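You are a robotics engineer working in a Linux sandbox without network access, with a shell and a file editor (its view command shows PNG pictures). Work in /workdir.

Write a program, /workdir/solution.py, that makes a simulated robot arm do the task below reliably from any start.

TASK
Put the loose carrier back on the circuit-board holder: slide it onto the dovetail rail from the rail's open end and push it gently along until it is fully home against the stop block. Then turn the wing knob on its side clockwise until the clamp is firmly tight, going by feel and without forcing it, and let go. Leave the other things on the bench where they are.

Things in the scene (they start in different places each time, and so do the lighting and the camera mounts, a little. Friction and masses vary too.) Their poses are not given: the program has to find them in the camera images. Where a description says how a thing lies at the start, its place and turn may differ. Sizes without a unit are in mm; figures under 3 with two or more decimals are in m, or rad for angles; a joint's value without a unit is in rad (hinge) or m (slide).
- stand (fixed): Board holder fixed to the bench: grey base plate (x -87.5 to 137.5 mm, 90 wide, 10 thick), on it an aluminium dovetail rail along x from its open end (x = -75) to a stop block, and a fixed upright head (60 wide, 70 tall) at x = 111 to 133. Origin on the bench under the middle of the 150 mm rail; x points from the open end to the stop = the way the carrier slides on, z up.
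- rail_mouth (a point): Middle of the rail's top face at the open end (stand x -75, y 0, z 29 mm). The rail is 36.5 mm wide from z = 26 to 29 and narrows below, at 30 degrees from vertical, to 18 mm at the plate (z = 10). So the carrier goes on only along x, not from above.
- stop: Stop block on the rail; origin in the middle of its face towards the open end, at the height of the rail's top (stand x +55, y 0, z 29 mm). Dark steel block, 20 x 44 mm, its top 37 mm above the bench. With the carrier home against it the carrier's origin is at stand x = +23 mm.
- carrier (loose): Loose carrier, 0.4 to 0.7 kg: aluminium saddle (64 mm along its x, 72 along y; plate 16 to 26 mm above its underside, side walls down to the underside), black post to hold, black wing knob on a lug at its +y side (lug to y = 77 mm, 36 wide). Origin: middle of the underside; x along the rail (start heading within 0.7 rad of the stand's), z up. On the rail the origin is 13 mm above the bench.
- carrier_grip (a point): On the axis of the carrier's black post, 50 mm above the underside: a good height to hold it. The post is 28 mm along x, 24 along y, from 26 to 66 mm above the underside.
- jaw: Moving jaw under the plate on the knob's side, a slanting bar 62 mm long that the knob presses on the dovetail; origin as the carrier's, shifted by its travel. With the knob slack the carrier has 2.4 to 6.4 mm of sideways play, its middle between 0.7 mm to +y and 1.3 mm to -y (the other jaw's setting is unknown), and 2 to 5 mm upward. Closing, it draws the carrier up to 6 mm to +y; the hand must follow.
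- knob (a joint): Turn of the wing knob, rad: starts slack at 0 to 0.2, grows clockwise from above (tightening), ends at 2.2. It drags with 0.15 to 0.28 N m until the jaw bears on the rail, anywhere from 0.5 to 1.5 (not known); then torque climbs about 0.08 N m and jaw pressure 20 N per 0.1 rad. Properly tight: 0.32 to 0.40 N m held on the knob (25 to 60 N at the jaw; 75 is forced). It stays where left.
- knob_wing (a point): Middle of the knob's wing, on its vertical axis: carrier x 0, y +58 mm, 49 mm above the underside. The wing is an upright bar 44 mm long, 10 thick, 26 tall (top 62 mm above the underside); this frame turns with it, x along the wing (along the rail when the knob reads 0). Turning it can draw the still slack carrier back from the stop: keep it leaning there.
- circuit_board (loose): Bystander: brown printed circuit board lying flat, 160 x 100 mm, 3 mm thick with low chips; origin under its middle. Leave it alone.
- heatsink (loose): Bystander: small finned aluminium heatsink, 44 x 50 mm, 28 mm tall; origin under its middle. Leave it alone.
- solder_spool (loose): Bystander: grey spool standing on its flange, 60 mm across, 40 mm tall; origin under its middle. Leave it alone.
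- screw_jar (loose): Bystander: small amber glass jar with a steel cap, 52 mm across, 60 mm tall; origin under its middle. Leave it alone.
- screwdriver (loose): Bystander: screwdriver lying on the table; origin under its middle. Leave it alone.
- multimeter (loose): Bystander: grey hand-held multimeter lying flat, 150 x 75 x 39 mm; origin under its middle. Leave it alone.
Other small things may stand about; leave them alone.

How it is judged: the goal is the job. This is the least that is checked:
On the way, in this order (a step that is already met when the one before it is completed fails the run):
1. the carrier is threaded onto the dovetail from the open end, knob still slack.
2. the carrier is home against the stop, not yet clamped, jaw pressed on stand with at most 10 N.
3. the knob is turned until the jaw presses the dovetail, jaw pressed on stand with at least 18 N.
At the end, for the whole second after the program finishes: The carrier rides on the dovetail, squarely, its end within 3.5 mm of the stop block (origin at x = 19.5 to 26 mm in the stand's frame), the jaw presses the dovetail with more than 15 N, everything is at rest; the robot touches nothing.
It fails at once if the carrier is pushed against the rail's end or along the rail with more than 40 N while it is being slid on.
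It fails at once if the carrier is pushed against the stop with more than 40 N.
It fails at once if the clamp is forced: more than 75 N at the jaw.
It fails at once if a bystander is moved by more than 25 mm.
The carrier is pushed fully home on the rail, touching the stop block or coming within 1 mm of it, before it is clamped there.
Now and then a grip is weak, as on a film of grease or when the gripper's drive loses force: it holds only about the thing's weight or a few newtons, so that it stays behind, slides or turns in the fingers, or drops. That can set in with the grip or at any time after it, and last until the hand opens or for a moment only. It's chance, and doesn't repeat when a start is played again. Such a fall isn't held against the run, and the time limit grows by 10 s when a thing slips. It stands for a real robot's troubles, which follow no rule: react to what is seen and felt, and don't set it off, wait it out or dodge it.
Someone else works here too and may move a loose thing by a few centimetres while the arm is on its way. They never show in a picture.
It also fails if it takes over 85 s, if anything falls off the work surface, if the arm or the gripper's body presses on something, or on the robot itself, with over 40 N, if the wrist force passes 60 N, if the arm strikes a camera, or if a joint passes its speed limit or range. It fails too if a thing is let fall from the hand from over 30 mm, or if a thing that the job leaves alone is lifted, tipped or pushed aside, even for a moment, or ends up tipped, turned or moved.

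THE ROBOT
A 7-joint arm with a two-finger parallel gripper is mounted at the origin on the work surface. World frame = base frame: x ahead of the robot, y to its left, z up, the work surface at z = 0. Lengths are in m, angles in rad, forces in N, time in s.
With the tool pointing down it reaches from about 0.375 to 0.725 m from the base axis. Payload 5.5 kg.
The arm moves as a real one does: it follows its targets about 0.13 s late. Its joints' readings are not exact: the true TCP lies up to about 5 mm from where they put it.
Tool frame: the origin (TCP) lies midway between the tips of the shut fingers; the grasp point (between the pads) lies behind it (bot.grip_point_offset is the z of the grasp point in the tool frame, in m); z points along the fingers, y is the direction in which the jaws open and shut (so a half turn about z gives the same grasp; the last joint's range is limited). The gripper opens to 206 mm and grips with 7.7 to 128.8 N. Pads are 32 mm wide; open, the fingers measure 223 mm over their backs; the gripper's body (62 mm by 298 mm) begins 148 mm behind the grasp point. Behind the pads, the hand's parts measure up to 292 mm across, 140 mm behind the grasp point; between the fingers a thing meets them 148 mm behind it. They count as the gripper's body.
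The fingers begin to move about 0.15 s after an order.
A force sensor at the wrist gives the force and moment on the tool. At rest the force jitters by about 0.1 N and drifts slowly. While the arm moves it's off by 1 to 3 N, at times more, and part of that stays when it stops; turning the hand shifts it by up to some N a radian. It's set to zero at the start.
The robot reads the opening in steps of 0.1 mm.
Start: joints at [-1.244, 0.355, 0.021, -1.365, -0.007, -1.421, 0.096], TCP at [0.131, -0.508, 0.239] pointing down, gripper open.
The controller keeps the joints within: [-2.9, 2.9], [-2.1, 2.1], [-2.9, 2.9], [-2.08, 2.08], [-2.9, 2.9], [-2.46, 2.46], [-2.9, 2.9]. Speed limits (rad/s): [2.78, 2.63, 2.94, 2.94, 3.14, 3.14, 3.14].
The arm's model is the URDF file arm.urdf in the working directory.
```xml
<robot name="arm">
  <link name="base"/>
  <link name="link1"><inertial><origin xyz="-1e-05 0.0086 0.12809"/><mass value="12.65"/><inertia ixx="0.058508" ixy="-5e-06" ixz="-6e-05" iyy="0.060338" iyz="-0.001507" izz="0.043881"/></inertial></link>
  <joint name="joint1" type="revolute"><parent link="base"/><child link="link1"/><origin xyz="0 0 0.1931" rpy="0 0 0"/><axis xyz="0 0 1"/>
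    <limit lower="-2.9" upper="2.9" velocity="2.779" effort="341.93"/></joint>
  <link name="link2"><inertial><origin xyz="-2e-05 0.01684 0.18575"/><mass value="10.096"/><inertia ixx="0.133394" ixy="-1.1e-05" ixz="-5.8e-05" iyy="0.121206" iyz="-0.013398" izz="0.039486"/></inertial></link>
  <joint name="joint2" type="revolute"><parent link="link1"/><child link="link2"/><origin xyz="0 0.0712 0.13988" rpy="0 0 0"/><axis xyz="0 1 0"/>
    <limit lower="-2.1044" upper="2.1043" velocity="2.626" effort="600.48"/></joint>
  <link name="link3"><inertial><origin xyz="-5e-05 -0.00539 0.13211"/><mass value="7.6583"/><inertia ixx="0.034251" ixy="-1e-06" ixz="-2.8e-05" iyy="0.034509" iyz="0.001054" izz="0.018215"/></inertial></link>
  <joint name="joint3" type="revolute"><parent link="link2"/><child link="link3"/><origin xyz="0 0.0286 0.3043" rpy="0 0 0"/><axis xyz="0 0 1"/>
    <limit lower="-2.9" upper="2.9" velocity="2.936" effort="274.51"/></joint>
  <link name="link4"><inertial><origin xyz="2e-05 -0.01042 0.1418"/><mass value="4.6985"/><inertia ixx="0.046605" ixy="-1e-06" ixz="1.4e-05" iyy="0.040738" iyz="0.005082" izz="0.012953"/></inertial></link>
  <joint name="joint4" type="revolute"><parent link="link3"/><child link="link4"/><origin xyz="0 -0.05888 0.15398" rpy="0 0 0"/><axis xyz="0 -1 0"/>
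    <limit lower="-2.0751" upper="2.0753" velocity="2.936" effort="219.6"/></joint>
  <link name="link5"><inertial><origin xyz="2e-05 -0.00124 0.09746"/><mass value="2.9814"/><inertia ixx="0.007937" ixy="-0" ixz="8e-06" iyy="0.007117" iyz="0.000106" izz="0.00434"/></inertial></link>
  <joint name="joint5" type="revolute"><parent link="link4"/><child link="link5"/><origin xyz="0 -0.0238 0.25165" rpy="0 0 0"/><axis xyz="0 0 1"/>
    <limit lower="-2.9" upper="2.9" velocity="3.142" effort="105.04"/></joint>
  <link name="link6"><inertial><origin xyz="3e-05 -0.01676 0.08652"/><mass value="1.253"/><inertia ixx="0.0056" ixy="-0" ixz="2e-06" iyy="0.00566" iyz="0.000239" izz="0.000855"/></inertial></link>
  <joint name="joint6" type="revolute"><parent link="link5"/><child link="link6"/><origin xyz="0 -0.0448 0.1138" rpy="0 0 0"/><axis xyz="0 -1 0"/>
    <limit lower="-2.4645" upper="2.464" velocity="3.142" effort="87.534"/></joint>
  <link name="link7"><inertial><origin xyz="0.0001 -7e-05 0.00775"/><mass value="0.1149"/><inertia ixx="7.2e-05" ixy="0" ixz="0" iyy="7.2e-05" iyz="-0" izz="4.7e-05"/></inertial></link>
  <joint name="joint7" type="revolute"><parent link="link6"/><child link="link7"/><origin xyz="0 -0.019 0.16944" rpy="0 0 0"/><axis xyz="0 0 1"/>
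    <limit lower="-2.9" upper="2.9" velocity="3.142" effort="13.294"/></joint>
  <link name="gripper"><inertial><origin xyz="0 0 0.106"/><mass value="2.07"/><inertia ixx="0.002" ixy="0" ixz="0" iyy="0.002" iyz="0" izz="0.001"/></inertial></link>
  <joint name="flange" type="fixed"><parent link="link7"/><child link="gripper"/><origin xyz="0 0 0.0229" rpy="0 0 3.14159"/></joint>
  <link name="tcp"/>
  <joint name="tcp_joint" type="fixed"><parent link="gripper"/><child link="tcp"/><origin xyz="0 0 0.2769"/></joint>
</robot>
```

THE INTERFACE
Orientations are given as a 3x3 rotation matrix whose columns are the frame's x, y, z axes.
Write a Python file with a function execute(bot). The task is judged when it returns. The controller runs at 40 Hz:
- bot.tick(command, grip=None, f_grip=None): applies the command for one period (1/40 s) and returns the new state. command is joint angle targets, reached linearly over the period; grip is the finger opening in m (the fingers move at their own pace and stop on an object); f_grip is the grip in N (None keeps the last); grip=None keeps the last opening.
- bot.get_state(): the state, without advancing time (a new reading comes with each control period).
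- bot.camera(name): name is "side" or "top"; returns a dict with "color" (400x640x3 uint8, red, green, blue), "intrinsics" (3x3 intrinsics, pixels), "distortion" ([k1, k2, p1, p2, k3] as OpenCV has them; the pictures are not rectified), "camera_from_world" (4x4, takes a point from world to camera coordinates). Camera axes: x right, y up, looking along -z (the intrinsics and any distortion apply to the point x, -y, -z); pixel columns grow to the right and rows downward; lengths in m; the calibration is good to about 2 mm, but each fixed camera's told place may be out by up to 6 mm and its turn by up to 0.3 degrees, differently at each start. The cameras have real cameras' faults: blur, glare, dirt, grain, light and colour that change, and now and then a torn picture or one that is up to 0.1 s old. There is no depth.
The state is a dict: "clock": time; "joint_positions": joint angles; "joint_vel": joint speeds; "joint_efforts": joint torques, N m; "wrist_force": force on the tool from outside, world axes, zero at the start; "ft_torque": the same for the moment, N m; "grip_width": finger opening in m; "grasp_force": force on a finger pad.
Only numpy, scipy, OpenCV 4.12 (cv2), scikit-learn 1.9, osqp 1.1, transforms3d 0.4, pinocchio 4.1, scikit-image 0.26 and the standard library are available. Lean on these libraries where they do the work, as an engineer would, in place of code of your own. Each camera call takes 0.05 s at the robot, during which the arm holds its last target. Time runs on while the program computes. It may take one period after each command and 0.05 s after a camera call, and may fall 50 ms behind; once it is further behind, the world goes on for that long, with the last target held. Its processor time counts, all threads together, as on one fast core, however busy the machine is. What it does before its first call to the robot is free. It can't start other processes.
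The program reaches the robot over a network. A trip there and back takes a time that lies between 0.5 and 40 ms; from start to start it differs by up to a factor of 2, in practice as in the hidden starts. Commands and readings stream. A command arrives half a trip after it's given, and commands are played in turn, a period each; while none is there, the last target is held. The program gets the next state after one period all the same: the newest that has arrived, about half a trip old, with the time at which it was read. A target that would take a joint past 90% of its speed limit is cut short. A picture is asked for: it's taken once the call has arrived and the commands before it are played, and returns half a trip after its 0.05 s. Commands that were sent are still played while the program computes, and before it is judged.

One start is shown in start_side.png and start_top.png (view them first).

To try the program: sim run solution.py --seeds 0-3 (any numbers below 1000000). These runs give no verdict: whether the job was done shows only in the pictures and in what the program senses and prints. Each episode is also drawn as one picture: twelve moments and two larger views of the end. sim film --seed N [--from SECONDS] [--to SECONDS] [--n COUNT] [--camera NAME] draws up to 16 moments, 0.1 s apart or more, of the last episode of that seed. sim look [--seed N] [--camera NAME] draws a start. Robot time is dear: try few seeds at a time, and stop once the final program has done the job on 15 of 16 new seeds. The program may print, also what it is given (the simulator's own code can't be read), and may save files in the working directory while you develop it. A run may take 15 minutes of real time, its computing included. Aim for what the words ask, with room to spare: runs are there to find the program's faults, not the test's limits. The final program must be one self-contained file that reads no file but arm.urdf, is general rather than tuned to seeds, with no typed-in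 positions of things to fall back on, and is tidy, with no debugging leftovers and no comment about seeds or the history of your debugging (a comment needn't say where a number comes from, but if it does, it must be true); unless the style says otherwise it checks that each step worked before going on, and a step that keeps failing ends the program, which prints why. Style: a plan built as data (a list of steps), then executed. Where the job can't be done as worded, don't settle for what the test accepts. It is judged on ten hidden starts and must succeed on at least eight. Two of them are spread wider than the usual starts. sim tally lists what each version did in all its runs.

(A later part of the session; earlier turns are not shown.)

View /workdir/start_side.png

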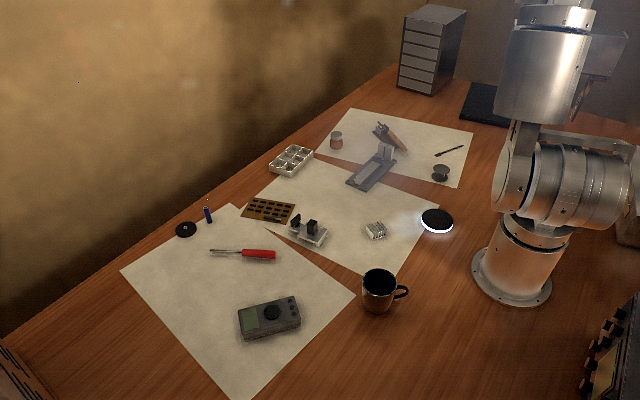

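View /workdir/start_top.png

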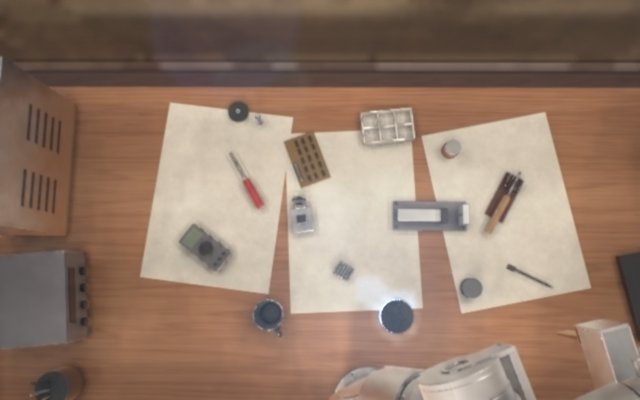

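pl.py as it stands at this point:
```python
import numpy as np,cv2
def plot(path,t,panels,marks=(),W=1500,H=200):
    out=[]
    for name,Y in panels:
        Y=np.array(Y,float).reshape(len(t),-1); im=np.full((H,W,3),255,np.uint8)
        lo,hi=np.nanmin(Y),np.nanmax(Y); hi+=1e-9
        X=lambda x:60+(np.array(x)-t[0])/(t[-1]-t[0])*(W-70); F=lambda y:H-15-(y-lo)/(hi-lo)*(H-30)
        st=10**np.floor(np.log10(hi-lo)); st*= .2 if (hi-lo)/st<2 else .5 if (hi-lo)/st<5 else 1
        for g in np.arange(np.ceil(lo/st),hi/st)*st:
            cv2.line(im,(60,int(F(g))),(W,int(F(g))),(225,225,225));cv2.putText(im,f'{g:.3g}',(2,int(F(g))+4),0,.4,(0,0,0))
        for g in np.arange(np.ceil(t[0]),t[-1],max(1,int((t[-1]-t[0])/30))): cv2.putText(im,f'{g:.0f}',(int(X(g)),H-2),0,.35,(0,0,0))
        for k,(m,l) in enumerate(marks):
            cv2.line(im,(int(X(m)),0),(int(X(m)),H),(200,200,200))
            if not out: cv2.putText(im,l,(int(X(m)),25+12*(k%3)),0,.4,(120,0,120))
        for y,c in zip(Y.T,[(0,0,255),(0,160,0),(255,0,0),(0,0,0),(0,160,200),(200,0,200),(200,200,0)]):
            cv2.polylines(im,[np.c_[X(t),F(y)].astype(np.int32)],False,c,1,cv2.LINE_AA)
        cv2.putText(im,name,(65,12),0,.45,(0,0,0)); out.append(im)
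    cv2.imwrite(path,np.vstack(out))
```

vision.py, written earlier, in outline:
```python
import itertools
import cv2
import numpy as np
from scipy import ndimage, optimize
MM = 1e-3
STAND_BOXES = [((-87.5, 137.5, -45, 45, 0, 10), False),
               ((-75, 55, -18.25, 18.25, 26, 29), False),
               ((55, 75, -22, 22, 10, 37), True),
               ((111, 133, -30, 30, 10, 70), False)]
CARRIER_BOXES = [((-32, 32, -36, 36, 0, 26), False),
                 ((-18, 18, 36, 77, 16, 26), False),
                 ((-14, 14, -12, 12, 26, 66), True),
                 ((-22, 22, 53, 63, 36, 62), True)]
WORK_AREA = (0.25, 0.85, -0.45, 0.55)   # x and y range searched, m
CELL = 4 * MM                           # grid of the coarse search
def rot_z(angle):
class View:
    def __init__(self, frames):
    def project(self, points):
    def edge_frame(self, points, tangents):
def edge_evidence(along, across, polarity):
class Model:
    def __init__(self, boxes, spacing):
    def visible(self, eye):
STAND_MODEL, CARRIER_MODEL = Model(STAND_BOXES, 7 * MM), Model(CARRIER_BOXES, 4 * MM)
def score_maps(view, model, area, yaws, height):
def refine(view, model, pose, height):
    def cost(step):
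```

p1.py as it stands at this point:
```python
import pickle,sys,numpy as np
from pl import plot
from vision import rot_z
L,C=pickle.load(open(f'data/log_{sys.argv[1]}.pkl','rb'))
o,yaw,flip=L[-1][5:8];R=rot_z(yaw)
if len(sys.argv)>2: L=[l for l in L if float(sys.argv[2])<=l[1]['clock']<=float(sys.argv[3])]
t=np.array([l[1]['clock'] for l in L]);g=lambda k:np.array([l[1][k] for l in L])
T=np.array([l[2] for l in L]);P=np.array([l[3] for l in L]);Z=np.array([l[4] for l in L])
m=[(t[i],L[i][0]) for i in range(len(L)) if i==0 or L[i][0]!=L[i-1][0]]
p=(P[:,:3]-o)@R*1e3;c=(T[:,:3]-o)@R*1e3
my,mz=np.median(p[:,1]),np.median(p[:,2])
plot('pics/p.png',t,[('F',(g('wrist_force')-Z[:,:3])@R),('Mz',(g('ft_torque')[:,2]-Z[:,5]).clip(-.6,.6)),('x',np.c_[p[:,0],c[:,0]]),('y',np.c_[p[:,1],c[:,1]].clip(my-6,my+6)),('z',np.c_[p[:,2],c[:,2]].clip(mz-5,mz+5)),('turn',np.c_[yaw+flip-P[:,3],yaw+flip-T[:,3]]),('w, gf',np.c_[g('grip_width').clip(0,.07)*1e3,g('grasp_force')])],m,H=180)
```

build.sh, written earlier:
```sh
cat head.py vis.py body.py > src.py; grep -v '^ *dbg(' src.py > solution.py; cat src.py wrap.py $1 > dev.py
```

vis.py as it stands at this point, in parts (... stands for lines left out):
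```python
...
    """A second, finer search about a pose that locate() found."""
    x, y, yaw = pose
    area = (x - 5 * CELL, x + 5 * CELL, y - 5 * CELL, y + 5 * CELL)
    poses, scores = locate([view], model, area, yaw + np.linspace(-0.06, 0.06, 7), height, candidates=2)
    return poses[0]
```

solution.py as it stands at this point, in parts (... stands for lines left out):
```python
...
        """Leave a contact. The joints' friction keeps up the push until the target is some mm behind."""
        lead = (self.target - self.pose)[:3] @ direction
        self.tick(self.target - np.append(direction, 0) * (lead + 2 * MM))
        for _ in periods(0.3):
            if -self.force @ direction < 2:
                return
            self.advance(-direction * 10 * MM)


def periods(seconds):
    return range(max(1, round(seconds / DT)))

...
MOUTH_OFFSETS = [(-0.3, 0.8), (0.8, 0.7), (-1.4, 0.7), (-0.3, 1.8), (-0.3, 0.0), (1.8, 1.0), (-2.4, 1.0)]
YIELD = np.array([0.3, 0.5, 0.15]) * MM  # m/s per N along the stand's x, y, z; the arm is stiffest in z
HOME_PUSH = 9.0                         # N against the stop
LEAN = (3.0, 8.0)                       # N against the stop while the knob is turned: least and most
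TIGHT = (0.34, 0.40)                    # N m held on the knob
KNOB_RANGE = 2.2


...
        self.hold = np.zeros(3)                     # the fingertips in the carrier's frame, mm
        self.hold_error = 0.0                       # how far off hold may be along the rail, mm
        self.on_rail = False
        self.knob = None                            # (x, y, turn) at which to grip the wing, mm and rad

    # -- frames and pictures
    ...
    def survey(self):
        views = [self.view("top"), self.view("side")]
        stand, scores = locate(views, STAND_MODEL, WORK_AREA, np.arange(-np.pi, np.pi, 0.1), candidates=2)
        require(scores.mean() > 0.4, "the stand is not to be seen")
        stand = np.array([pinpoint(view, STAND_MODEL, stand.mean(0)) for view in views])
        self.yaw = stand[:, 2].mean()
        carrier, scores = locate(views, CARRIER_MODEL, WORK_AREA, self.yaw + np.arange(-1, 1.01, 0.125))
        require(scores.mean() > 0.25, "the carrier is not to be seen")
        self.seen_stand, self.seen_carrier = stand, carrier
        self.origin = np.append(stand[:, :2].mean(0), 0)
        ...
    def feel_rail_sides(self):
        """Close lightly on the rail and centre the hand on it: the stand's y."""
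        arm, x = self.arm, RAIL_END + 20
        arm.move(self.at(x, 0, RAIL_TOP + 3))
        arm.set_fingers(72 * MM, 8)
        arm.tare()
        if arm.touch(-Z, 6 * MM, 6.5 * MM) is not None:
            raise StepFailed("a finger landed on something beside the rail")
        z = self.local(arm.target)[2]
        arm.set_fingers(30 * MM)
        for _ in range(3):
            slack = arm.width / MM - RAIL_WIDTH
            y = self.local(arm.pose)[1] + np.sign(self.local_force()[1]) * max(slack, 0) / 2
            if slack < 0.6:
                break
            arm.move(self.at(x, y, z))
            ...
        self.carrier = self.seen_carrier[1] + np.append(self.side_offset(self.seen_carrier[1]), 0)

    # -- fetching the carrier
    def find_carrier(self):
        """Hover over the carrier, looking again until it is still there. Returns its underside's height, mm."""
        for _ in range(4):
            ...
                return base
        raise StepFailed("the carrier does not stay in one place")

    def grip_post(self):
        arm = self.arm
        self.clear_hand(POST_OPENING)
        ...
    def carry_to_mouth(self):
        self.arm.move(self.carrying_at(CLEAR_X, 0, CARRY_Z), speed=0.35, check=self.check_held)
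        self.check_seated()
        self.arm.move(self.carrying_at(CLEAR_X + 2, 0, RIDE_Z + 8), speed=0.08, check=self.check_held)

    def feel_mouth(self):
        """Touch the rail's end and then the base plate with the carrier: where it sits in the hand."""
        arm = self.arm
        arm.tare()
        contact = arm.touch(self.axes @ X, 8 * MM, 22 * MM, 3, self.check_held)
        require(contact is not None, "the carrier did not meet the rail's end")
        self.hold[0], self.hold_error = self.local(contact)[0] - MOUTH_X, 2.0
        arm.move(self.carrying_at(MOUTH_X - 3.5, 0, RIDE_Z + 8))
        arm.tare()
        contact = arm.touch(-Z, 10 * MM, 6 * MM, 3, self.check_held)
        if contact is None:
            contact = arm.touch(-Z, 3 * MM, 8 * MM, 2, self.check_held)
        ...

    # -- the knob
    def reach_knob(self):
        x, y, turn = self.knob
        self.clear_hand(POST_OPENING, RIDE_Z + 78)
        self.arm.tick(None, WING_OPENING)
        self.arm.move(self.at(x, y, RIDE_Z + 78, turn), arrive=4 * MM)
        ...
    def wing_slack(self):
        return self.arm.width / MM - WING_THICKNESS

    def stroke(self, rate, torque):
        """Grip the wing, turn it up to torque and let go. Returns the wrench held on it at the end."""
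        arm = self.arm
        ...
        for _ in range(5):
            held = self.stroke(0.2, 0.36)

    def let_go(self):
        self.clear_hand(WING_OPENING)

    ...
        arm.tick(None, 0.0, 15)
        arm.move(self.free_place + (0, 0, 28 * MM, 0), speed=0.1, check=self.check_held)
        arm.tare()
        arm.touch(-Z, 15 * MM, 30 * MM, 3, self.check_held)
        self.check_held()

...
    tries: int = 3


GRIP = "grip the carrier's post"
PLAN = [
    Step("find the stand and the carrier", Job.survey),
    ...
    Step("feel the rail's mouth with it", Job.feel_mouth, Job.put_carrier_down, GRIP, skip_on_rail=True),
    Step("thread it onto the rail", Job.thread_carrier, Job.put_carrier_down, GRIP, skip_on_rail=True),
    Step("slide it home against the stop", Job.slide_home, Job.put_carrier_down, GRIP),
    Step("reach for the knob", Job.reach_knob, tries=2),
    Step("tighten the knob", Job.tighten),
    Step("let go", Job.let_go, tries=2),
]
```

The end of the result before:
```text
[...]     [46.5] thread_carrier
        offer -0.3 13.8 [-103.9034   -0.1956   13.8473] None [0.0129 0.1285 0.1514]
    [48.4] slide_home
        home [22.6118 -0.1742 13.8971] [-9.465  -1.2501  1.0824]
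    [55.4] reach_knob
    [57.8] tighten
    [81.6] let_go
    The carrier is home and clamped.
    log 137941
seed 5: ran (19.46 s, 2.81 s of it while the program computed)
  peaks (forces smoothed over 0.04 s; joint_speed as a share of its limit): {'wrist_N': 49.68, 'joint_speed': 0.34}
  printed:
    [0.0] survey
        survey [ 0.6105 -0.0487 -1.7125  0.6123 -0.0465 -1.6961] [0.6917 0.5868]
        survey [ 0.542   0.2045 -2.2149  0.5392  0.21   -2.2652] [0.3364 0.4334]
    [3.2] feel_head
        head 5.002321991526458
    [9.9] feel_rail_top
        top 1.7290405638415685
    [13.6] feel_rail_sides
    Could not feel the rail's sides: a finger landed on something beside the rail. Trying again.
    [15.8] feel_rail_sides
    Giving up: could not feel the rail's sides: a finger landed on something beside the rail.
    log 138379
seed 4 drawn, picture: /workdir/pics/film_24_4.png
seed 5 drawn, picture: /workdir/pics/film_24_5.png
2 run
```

```bash
cd /workdir; cat > p5.py <<'E'
import pickle,sys,numpy as np,cv2
from pl import plot
from vision import rot_z
L,C=pickle.load(open(f'data/log_{sys.argv[1]}.pkl','rb'))
o,yaw,flip=L[-1][5:8];R=rot_z(yaw);L=[l for l in L if l[0]=='tighten']
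t=np.array([l[1]['clock'] for l in L]);g=lambda k:np.array([l[1][k] for l in L])
P=np.array([l[3] for l in L]);Z=np.array([l[4] for l in L]);F=(g('wrist_force')-Z[:,:3]);M=g('ft_torque')-Z[:,3:]
Mk=(M-np.cross([0,0,-.275],F))@R
turn=yaw+flip-P[:,3];p=(P[:,:3]-o)@R*1e3;t7=g('joint_efforts')[:,6]
plot('pics/p.png',t,[('|Mz|, |tau7|-.52',np.c_[abs(M[:,2]),(abs(t7)-.52).clip(0,.6)]),('turn',turn),('F',F@R),('Mk',Mk),('pos',p-[23,58,52])],H=280)
E
python3 p5.py 137941; cp pics/p.png pics/pa.png; python3 p1.py 137941 20 35; cp pics/p.png pics/pb.png; python3 p1.py 138379 9 20
```

View /workdir/pics/pa.png

View /workdir/pics/pb.png

View /workdir/pics/p.png

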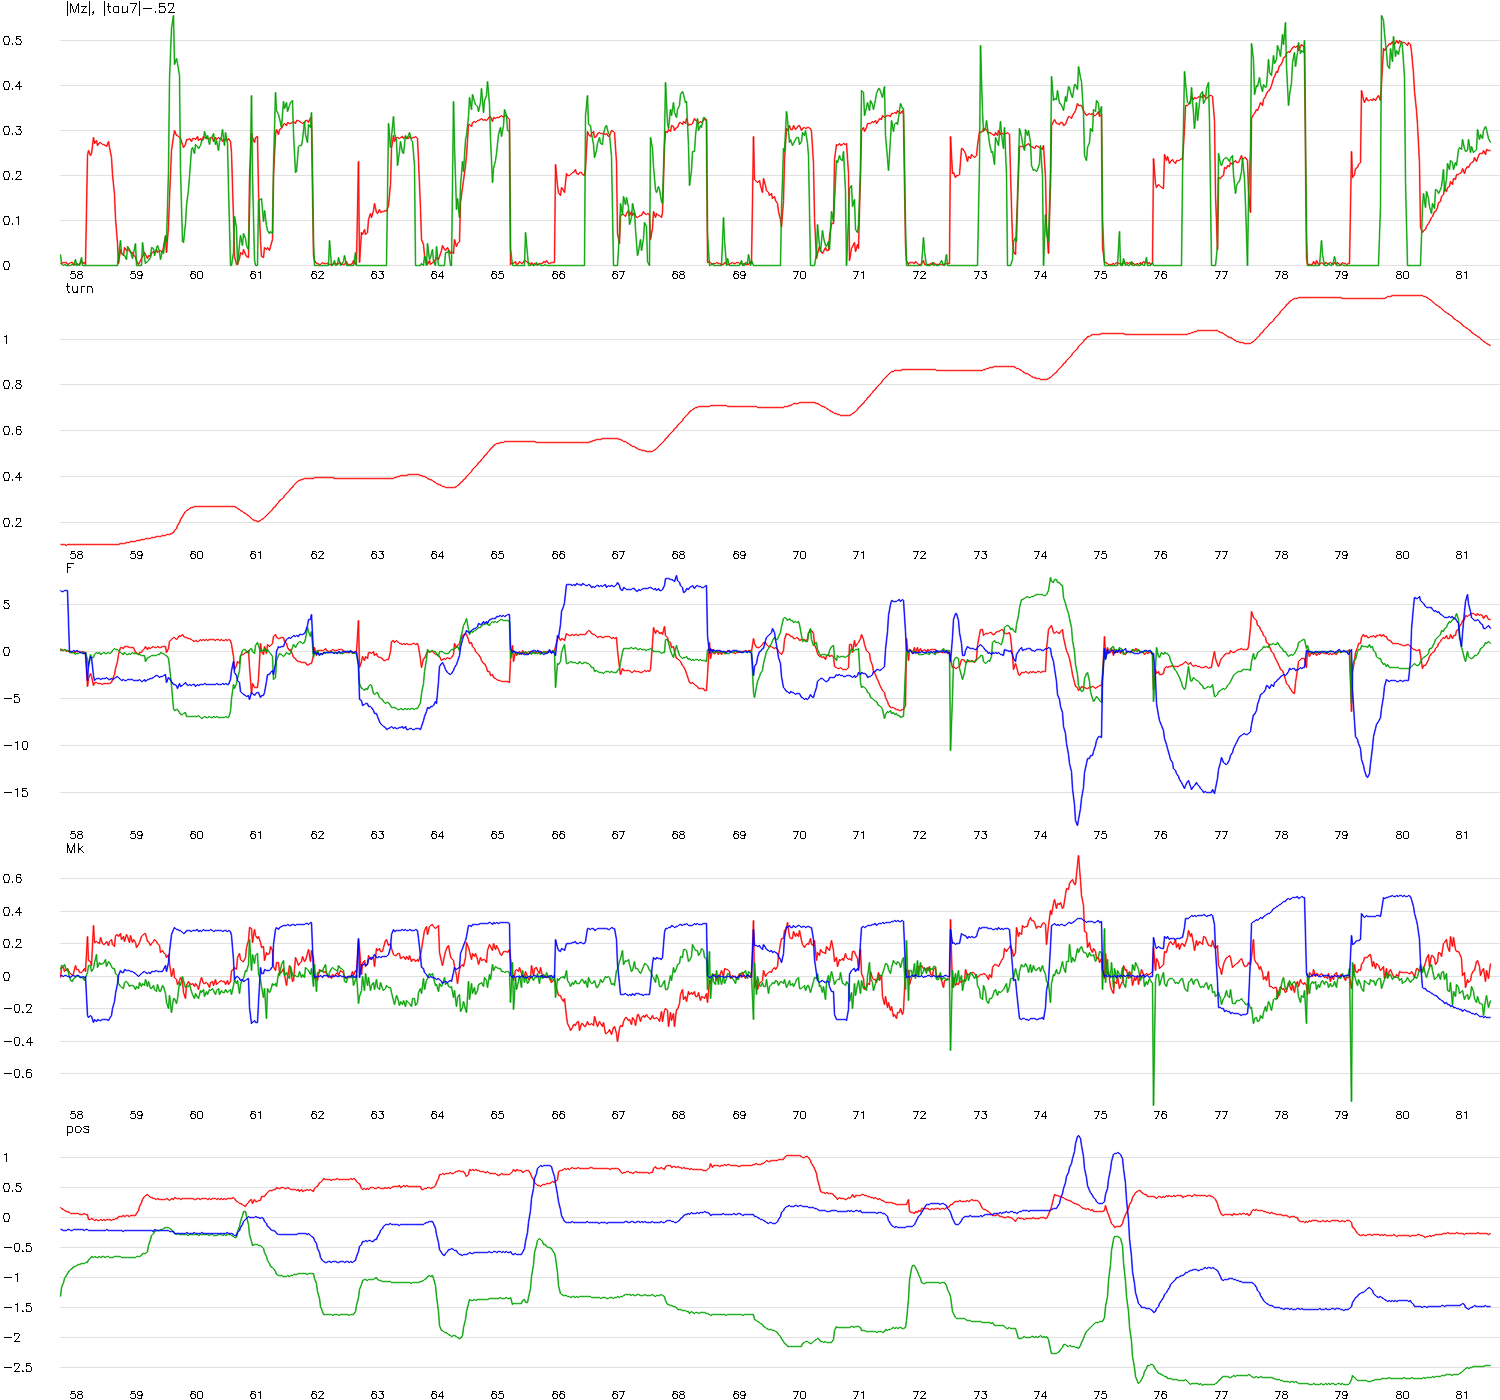

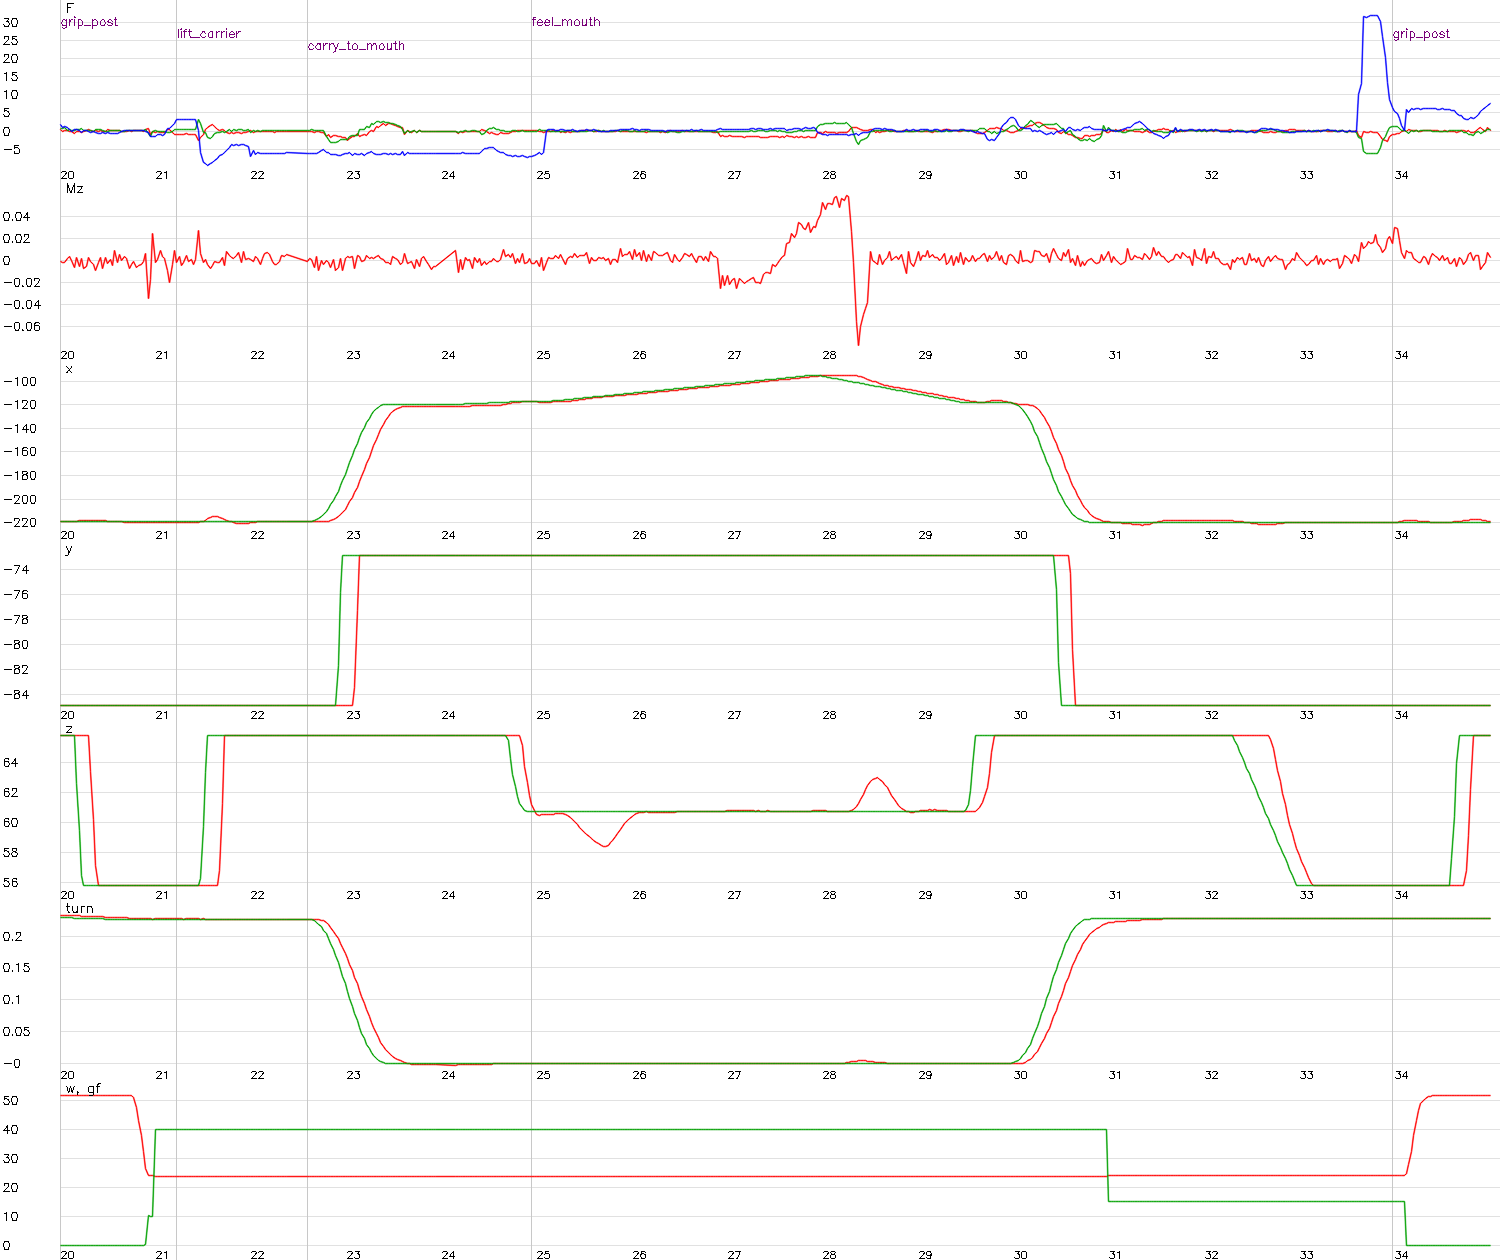

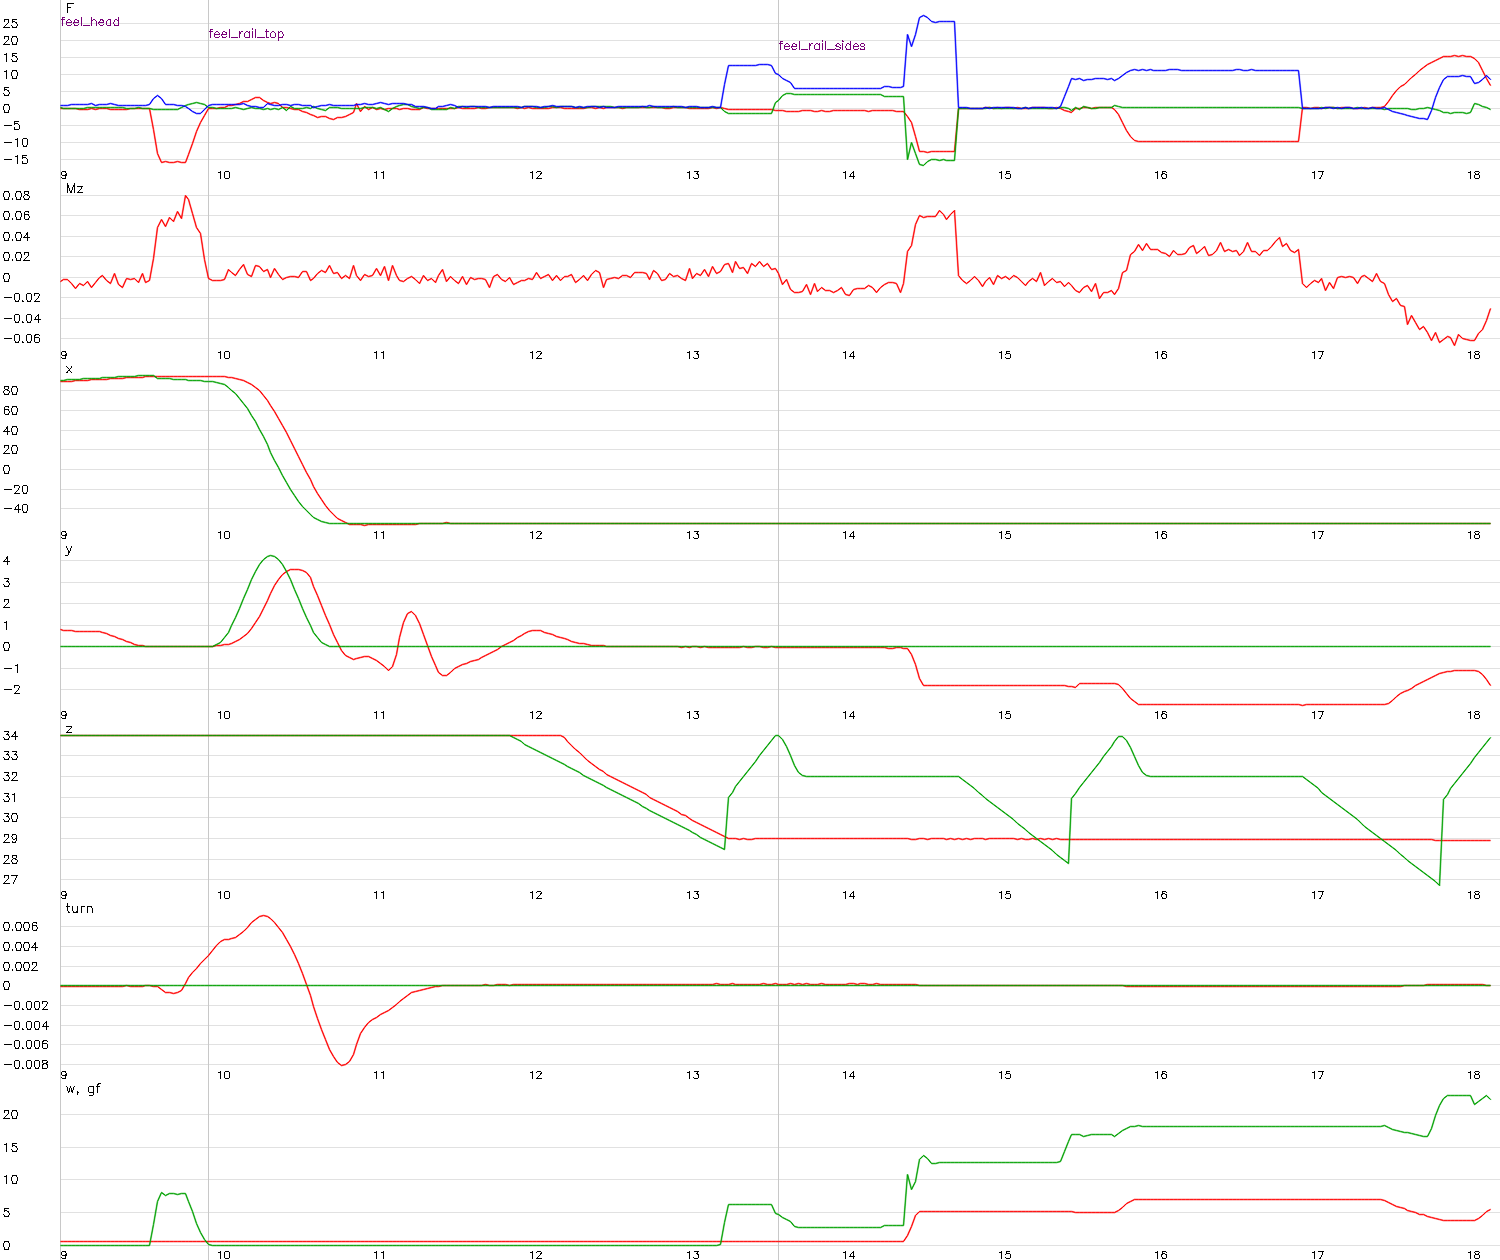

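```bash
cd /workdir; python3 - <<'E'
s=open('body.py').read()
def rep(a,b):
    global s
    assert s.count(a)==1,a
    s=s.replace(a,b)
def between(a,b,new):
    global s
    i=s.index(a);j=s.index(b,i);s=s[:i]+new+s[j:]
between("        for _ in periods(0.3):\n            if -self.force @ direction < 2","def periods",'''        for _ in periods(1):
            if -self.force @ direction < 1.5:
                return
            self.advance(-direction * 15 * MM)
        raise StepFailed("the hand does not come free")


''')
between("        arm.move(self.at(x, 0, RAIL_TOP + 3))","        z = self.local(arm.target)[2]",'''        arm.move(self.at(x, 0, RAIL_TOP + 3))
        arm.set_fingers(72 * MM, 8)
        for y in (0, 14, -14):
            arm.move(self.at(x, y, RAIL_TOP + 3))
            arm.tare()
            if arm.touch(-Z, 6 * MM, (self.local(arm.pose)[2] - RAIL_TOP + 3.5) * MM) is None:
                break
            arm.move(self.at(x, y, RAIL_TOP + 3))
        else:
            raise StepFailed("the fingers do not go down beside the rail")
''')
between("    def find_carrier","    def grip_post",'''    def search_carrier(self):
        """Take the hand out of the way and search the whole bench with both cameras."""
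        self.arm.move(self.at(HEAD_FACE, 0, HOVER_Z), arrive=8 * MM)
        poses, scores = locate([self.view("top"), self.view("side")], CARRIER_MODEL, WORK_AREA,
                               self.yaw + np.arange(-1.5, 1.51, 0.125))
        dbg("search", poses.ravel(), scores)
        require(scores.mean() > MIN_CARRIER_SCORE, "the carrier is not to be seen")
        self.carrier = poses[1] + np.append(self.side_offset(poses[1]), 0)

    def find_carrier(self):
        """Hover over the carrier, looking again until it is still there. Returns its underside's height, mm."""
        for _ in range(4):
            before = self.carrier
            self.arm.move(np.r_[before[:2], self.at(0, 0, HOVER_Z)[2], before[2] + self.flip], arrive=8 * MM)
            view, base = self.view("side"), 0
            seen, score = self.spot(view, CARRIER_MODEL, before, 90 * MM, 0.8, base)
            if self.over_stand(seen):
                raised, _ = self.spot(view, CARRIER_MODEL, seen, 24 * MM, 0.1, RIDE_Z)
                base = np.interp(self.local(raised)[0], (CLEAR_X - 10, RIDING_X), (0, RIDE_Z))
                seen = seen + (raised - seen) * base / RIDE_Z
            if np.hypot(*(seen - before)[:2]) < 10 * MM and abs(seen[2] - before[2]) < 0.2:
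                self.carrier = seen
                return base
            if score > MIN_CARRIER_SCORE:
                self.carrier = seen
            else:
                self.search_carrier()
        raise StepFailed("the carrier is not found twice in the same place")

''')
rep('''require(scores.mean() > 0.25, "the carrier is''','''require(scores.mean() > MIN_CARRIER_SCORE, "the carrier is''')
rep('''scores.mean() > 0.4''','''scores.mean() > MIN_STAND_SCORE''')
s=s.replace("RIDE_Z + 8)","RIDE_Z + 9)")
rep("8 * MM, 22 * MM, 3","8 * MM, 20 * MM, 3")
rep("10 * MM, 6 * MM, 3, self.check_held)","10 * MM, 7 * MM, 3, self.check_held)")
rep("15 * MM, 30 * MM, 3","10 * MM, 30 * MM, 3")
rep("LEAN = (3.0, 8.0) ","LEAN = (6.0, 9.0) ")
rep('''TIGHT = (0.34, 0.40)                    # N m held on the knob
''','''TIGHT = (0.34, 0.397)                   # N m held on the knob: the least and the most to aim for
CLAMP_TORQUE = 0.12                     # N m above the knob's drag: 30 N at the jaw
''')
rep('''        self.knob = None    ''','''        self.drag = []                              # torques felt on the turning knob
        self.knob = None    ''')
between("    def stroke","    def let_go",'''    def tight_torque(self):
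        """The torque at which the jaw is firm, given the drag felt so far."""
        return np.clip(np.percentile(self.drag, 25) + CLAMP_TORQUE, *TIGHT) if self.drag else TIGHT[1]

    def stroke(self, short_by):
        """Grip the wing, turn it to short_by below the tight torque and let go. Returns the wrench last held."""
        arm = self.arm
        arm.tare()
        self.close_gently()
        require(abs(self.wing_slack()) < 4, "the fingers did not close on the wing")
        if not self.drag:
            for _ in periods(0.5):
                self.lean()
        recent, rate = [0.0] * 3, 0.04
        while self.wing_slack() < 1.5 and np.linalg.norm(arm.force) < 22:
            require(self.turn() < KNOB_RANGE - 0.2, "the knob does not get tight")
            missing = self.tight_torque() - short_by - np.mean(recent)
            if missing < 0.006:
                break
            rate = np.clip(4 * missing, 0.04, min(rate + 0.3 * DT, 0.4))
            self.lean(rate)
            recent = recent[1:] + [arm.twist]
            if self.turn() > 0.25:
                self.drag.append(arm.twist)
        for _ in periods(0.15):
            self.lean()
        held = arm.mean_wrench(0.1)
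        # A weak grip gapes and leaves the wing behind the hand. The next grip starts from the wing's
        # turn, and a little way along the force that was left.
        turn = self.turn() - max(self.wing_slack(), 0) / PAD_WIDTH
        self.knob = (*(self.local(arm.pose) + 0.04 * held[:3] @ self.axes)[:2], turn)
        arm.tick(None, (WING_THICKNESS + 8) * MM)
        arm.wait(0.2)
        arm.move(self.at(*self.knob[:2], RIDE_Z + TIP_Z, turn))
        held -= arm.mean_wrench(0.15)
        dbg("stroke", np.array(self.knob), held[:3] @ self.axes, round(held[5], 3), round(self.tight_torque(), 3), round(np.percentile(self.drag or [0], 25), 3))
        return held

    def tighten(self):
        """Side loads on the knob press the jaw too and add to the torque. Letting go sheds them, so the
        knob is turned nearly tight and then finished with a fresh grip."""
        self.stroke(short_by=0.02)
        for _ in range(4):
            held = self.stroke(short_by=0)
            if held[5] > self.tight_torque() - 0.015 and np.linalg.norm(held[:2]) < 13:
                print(f"The knob holds {held[5]:.2f} N m at a turn of {self.knob[2]:.2f} rad.")
                return
        raise StepFailed("the knob does not hold the torque")

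''')
rep('''    Step("reach for the knob", Job.reach_knob, tries=2),
    Step("tighten the knob", Job.tighten),''','''    Step(REACH, Job.reach_knob, tries=2),
    Step("tighten the knob", Job.tighten, resume_at=REACH),''')
rep('''GRIP = "grip the carrier's post"''','''GRIP, REACH = "grip the carrier's post", "reach for the knob"''')
rep('''        x, y, turn = self.knob
        self.clear_hand(POST_OPENING, RIDE_Z + 78)''','''        x, y, turn = self.knob
        self.clear_hand(POST_OPENING if self.holding() else WING_OPENING, RIDE_Z + 78)''')
open('body.py','w').write(s)
s=open('vis.py').read()
rep('''CELL = 4''','''MIN_STAND_SCORE, MIN_CARRIER_SCORE = 0.4, 0.25
CELL = 4''')
rep("    poses, scores = locate([view], model, area, yaw + np.lin","    poses, _ = locate([view], model, area, yaw + np.lin")
open('vis.py','w').write(s)
E
cat > x2.py <<'E'

def audit(self):
    """dev only: after the job, measure where the carrier is and the jaw load"""
    arm=self.arm; x,y,turn=self.knob
    arm.tick(None,0.,20); arm.move(self.at(-20,0,HOVER_Z)); arm.move(self.at(-14,0,60)); arm.tare()
    c=arm.touch(self.axes@X,5*MM,.02,2); print('   AUDIT carrier x',round(self.local(c)[0]+30,2))
    arm.move(self.at(-20,0,60)); arm.rise(.13); self.reach_knob(); arm.tare(); self.close_gently()
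    for _ in periods(.5): arm.advance(np.zeros(3),-.03)
    a=arm.mean_wrench(.1)[5]; t=self.turn()
    for _ in periods(.7): arm.advance(np.zeros(3),.04)
    b=arm.mean_wrench(.1)[5]; b2=b+.8*(t-self.turn())
    print('   AUDIT fwd %.3f back %.3f friction %.3f jaw as left %.1f N'%(a,b,(a-b2)/2,((a+b2)/2-.8*(t-turn))/.004))
    self.let_go()
PLAN.append(Step('audit',audit,tries=1))
E
sh build.sh x2.py; sim run dev.py --seeds 5-8 | grep -v spot
```

```text
seed 5: ran (62.41 s, 3.56 s of it while the program computed)
  peaks (forces smoothed over 0.04 s; joint_speed as a share of its limit): {'wrist_N': 19.94, 'joint_speed': 0.5}
  printed:
    [0.0] survey
        survey [ 0.6104 -0.0488 -1.7116  0.6123 -0.0465 -1.6966] [0.6917 0.5861]
        survey [ 0.5424  0.2051 -2.203   0.5391  0.2099 -2.2554] [0.3372 0.4332]
    [3.7] feel_head
        head 4.9881938256417016
    [10.4] feel_rail_top
        top 1.7365601150958447
    [14.1] feel_rail_sides
        sides 4.705837041841991 3.551000000000002 [15.3115 -6.8667 -9.1887 -1.9917 -4.3509  0.0284]
        sides 4.819284907518509 -0.07900000000000063 [-4.0931  0.3625 11.4159  0.1284  1.3764  0.1528]
    [18.2] grip_post
        grip 0.023837 [ 1.1719  0.6422  1.8463  0.1383 -0.3883 -0.0107] [-244.1936 -104.1481   39.7888]
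    [22.0] lift_carrier
        in hand [  2.0548   2.8749 -13.9902]
    [23.0] carry_to_mouth
        in hand [ 0.1234 -1.1668  0.3981]
    [25.4] feel_mouth
        mouth [ 3.1228  0.     39.7888] 0.38596705944522114
    [30.6] thread_carrier
        offer -0.3 13.8 [-103.9748   -0.3615   13.7432] None [-0.2414 -1.2845 -0.5952]
    [32.7] slide_home
        home [22.6713 -0.9838 13.6853] [-9.146  -1.4234  0.8614]
    [39.6] reach_knob
    [42.0] tighten
        stroke [23.6385 57.2537  0.6294] [-10.8233  -0.0288  -0.4479] 0.375 0.397 0.317
        stroke [24.0499 56.8024  0.6866] [-10.9098  -3.0421   5.2365] 0.395 0.397 0.318
    The knob holds 0.39 N m at a turn of 0.69 rad.
    [49.5] let_go
    [50.6] audit
       AUDIT carrier x 22.31
       AUDIT fwd 0.425 back -0.168 friction 0.287 jaw as left 32.0 N
    The carrier is home and clamped.
    log 138379
seed 6: ran (88.38 s, 3.82 s of it while the program computed)
  peaks (forces smoothed over 0.04 s; joint_speed as a share of its limit): {'wrist_N': 23.2, 'joint_speed': 0.52}
  printed:
    [0.0] survey
        survey [ 0.4975  0.0079 -1.6508  0.4978  0.0126 -1.6399] [0.675  0.5492]
        survey [ 0.4935  0.3563 -1.6725  0.497   0.3601 -1.6525] [0.342  0.4757]
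    [4.0] feel_head
        head 0.30932115443233954
    [10.3] feel_rail_top
        top 1.38975350412343
    [14.1] feel_rail_sides
        sides 4.2230862017754625 4.277000000000001 [ 14.3858 -17.6268  -2.6644  -5.2579  -4.2491  -0.2704]
        sides 4.322878270425538 -0.07900000000000063 [-0.8603 -0.7429 14.7889 -0.22    0.3661  0.0581]
    [18.3] grip_post
        grip 0.023837 [-0.4124 -0.2284  4.4089 -0.1607 -0.0288 -0.0712] [-346.7697  -29.5882   39.6968]
    [22.3] lift_carrier
        in hand [ 2.5029 -0.1171 -1.2336]
    [23.6] carry_to_mouth
        in hand [-3.1124 -2.4534 -6.3765]
    [25.9] feel_mouth
        mouth [-0.2349  0.     39.6968] 5.225842527801568
    Could not feel the rail's mouth with it: the carrier has shifted in the fingers. Trying again.
    [35.3] grip_post
        grip 0.023837 [-0.688   0.7844  7.7588  0.2049 -0.0709 -0.013 ] [-343.8906  -31.2238   39.7408]
    [39.0] lift_carrier
        in hand [  0.2786  -0.0559 -14.6765]
    [40.4] carry_to_mouth
        in hand [ 0.8532  2.3486 51.3132]
    [42.7] feel_mouth
        mouth [ 1.6168  0.     39.7408] -0.09398534896659072
    [47.7] thread_carrier
        offer -0.3 13.8 [-103.9621   -0.2628   13.8015] None [-0.2097  0.0631 -0.0579]
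    [49.8] slide_home
        home [22.8395 -0.3845 13.7795] [-9.2212 -1.566   1.1448]
    [56.8] reach_knob
    [59.2] tighten
        stroke [24.1084 58.864   0.7842] [-15.0753   3.8323  -0.2815] 0.386 0.397 0.331
        stroke [22.7827 59.1344  1.4276] [-9.3809  0.8874 -7.6397] 0.392 0.397 0.343
    The knob holds 0.39 N m at a turn of 1.43 rad.
    [74.0] let_go
    [75.1] audit
       AUDIT carrier x 21.43
       AUDIT fwd 0.371 back -0.207 friction 0.280 jaw as left 20.0 N
    The carrier is home and clamped.
    log 114189
seed 7: ran (86.71 s, 3.64 s of it while the program computed)
  peaks (forces smoothed over 0.04 s; joint_speed as a share of its limit): {'wrist_N': 21.79, 'joint_speed': 0.49}
  printed:
    [0.0] survey
        survey [ 0.4935  0.0586 -1.7234  0.4963  0.0675 -1.7437] [0.74   0.5824]
        survey [ 0.3723  0.3583 -1.2576  0.3681  0.3627 -1.297 ] [0.3918 0.4859]
    [3.9] feel_head
        head 2.752688685467376
    [10.4] feel_rail_top
        top 1.4567788222810378
    [14.2] feel_rail_sides
        sides 3.8825661969049365 2.461999999999996 [ 14.8494  -7.6233 -13.0153  -2.2533  -4.1633  -0.0973]
        sides 3.960769025307959 -0.07900000000000063 [-3.2541  1.7844 12.725   0.4778  1.0171 -0.0857]
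    [18.3] grip_post
        grip 0.023837 [ 0.5524 -0.5939 -0.437  -0.1704 -0.2884 -0.0233] [-273.756  -171.1362   39.8104]
    [22.3] lift_carrier
        in hand [-0.2471 -0.424   4.6378]
    [23.3] carry_to_mouth
        in hand [ -1.8157  -1.3292 -23.7234]
    [25.7] feel_mouth
    Could not feel the rail's mouth with it: the carrier did not meet the rail's end. Trying again.
    [35.3] grip_post
        grip 0.023837 [ 0.035  -0.131   0.9654 -0.0142 -0.1447 -0.0152] [-274.1226 -170.9869   39.8084]
    [38.8] lift_carrier
        in hand [ 1.1723  0.5657 -4.5893]
    [39.8] carry_to_mouth
        in hand [ 0.3768 -0.3687 -6.0855]
    [42.2] feel_mouth
        mouth [ 2.8725  0.     39.8084] 0.05598437538107959
    [47.7] thread_carrier
        offer -0.3 13.8 [-103.9019   -0.2639   13.8057] None [-0.0142  0.2392  0.0473]
    [49.8] slide_home
        home [22.8376 -0.2003 13.8612] [-9.0545 -1.0939  0.7984]
    [56.8] reach_knob
    [59.3] tighten
        stroke [22.8832 58.3516  1.0803] [-11.4429  -1.8344   1.4479] 0.376 0.397 0.343
        stroke [22.744  58.6769  1.1577] [-3.031   0.3277 -0.6576] 0.406 0.397 0.342
    The knob holds 0.41 N m at a turn of 1.16 rad.
    [72.6] let_go
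    [73.7] audit
       AUDIT carrier x 21.45
       AUDIT fwd 0.416 back -0.174 friction 0.285 jaw as left 29.9 N
    The carrier is home and clamped.
    log 132362
seed 8: ran (66.65 s, 3.27 s of it while the program computed)
  peaks (forces smoothed over 0.04 s; joint_speed as a share of its limit): {'wrist_N': 23.8, 'joint_speed': 0.5}; upsets: ['carrier was moved 16 mm at 15.5 s']
  printed:
    [0.0] survey
        survey [ 0.418   0.0851 -1.4002  0.4155  0.0813 -1.3969] [0.7021 0.6075]
        survey [ 0.5348  0.2921 -1.3744  0.5262  0.2868 -1.3697] [0.3857 0.4406]
    [3.6] feel_head
        head -2.355304696420916
    [9.8] feel_rail_top
        top 1.1696533513272627
    [13.6] feel_rail_sides
        sides 6.596815915202264 8.269999999999996 [ 17.8542  -7.8672 -10.2637  -2.3625  -5.0365  -0.1646]
        sides 6.682960813088501 -0.07900000000000063 [-1.8292 -0.3746 14.7778 -0.1484  0.6016  0.0097]
    [17.9] grip_post
        grip 0.023837 [ 0.2243  0.0897  2.2004  0.0438 -0.3319 -0.0184] [-195.5077  159.2062   39.7137]
    [22.1] lift_carrier
        in hand [ 1.224   2.9729 19.8907]
    [23.5] carry_to_mouth
        in hand [ 1.0833  1.588  -7.5646]
    [25.7] feel_mouth
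        mouth [ 0.3434  0.     39.7137] -0.43321661498878683
    [30.6] thread_carrier
        offer -0.3 13.8 [-103.9793   -0.2602   13.8169] None [ 0.0529 -0.0054  0.0335]
    [32.8] slide_home
        home [23.0293 -0.5159 13.7304] [-9.5122  0.7412  1.4302]
    [39.8] reach_knob
    [42.2] tighten
        stroke [23.6249 58.9794  0.9964] [-13.888    1.3618  -5.8892] 0.368 0.397 0.321
        stroke [23.1021 59.1799  1.1658] [-8.5997  0.7156  3.8045] 0.404 0.397 0.321
    The knob holds 0.40 N m at a turn of 1.17 rad.
    [52.9] let_go
    [54.0] audit
       AUDIT carrier x 21.98
       AUDIT fwd 0.426 back -0.165 friction 0.286 jaw as left 32.2 N
    The carrier is home and clamped.
    log 104630
seed 5 drawn, picture: /workdir/pics/film_28_5.png
seed 6 drawn, picture: /workdir/pics/film_28_6.png
seed 7 drawn, picture: /workdir/pics/film_28_7.png
seed 8 drawn, picture: /workdir/pics/film_28_8.png
4 run
```

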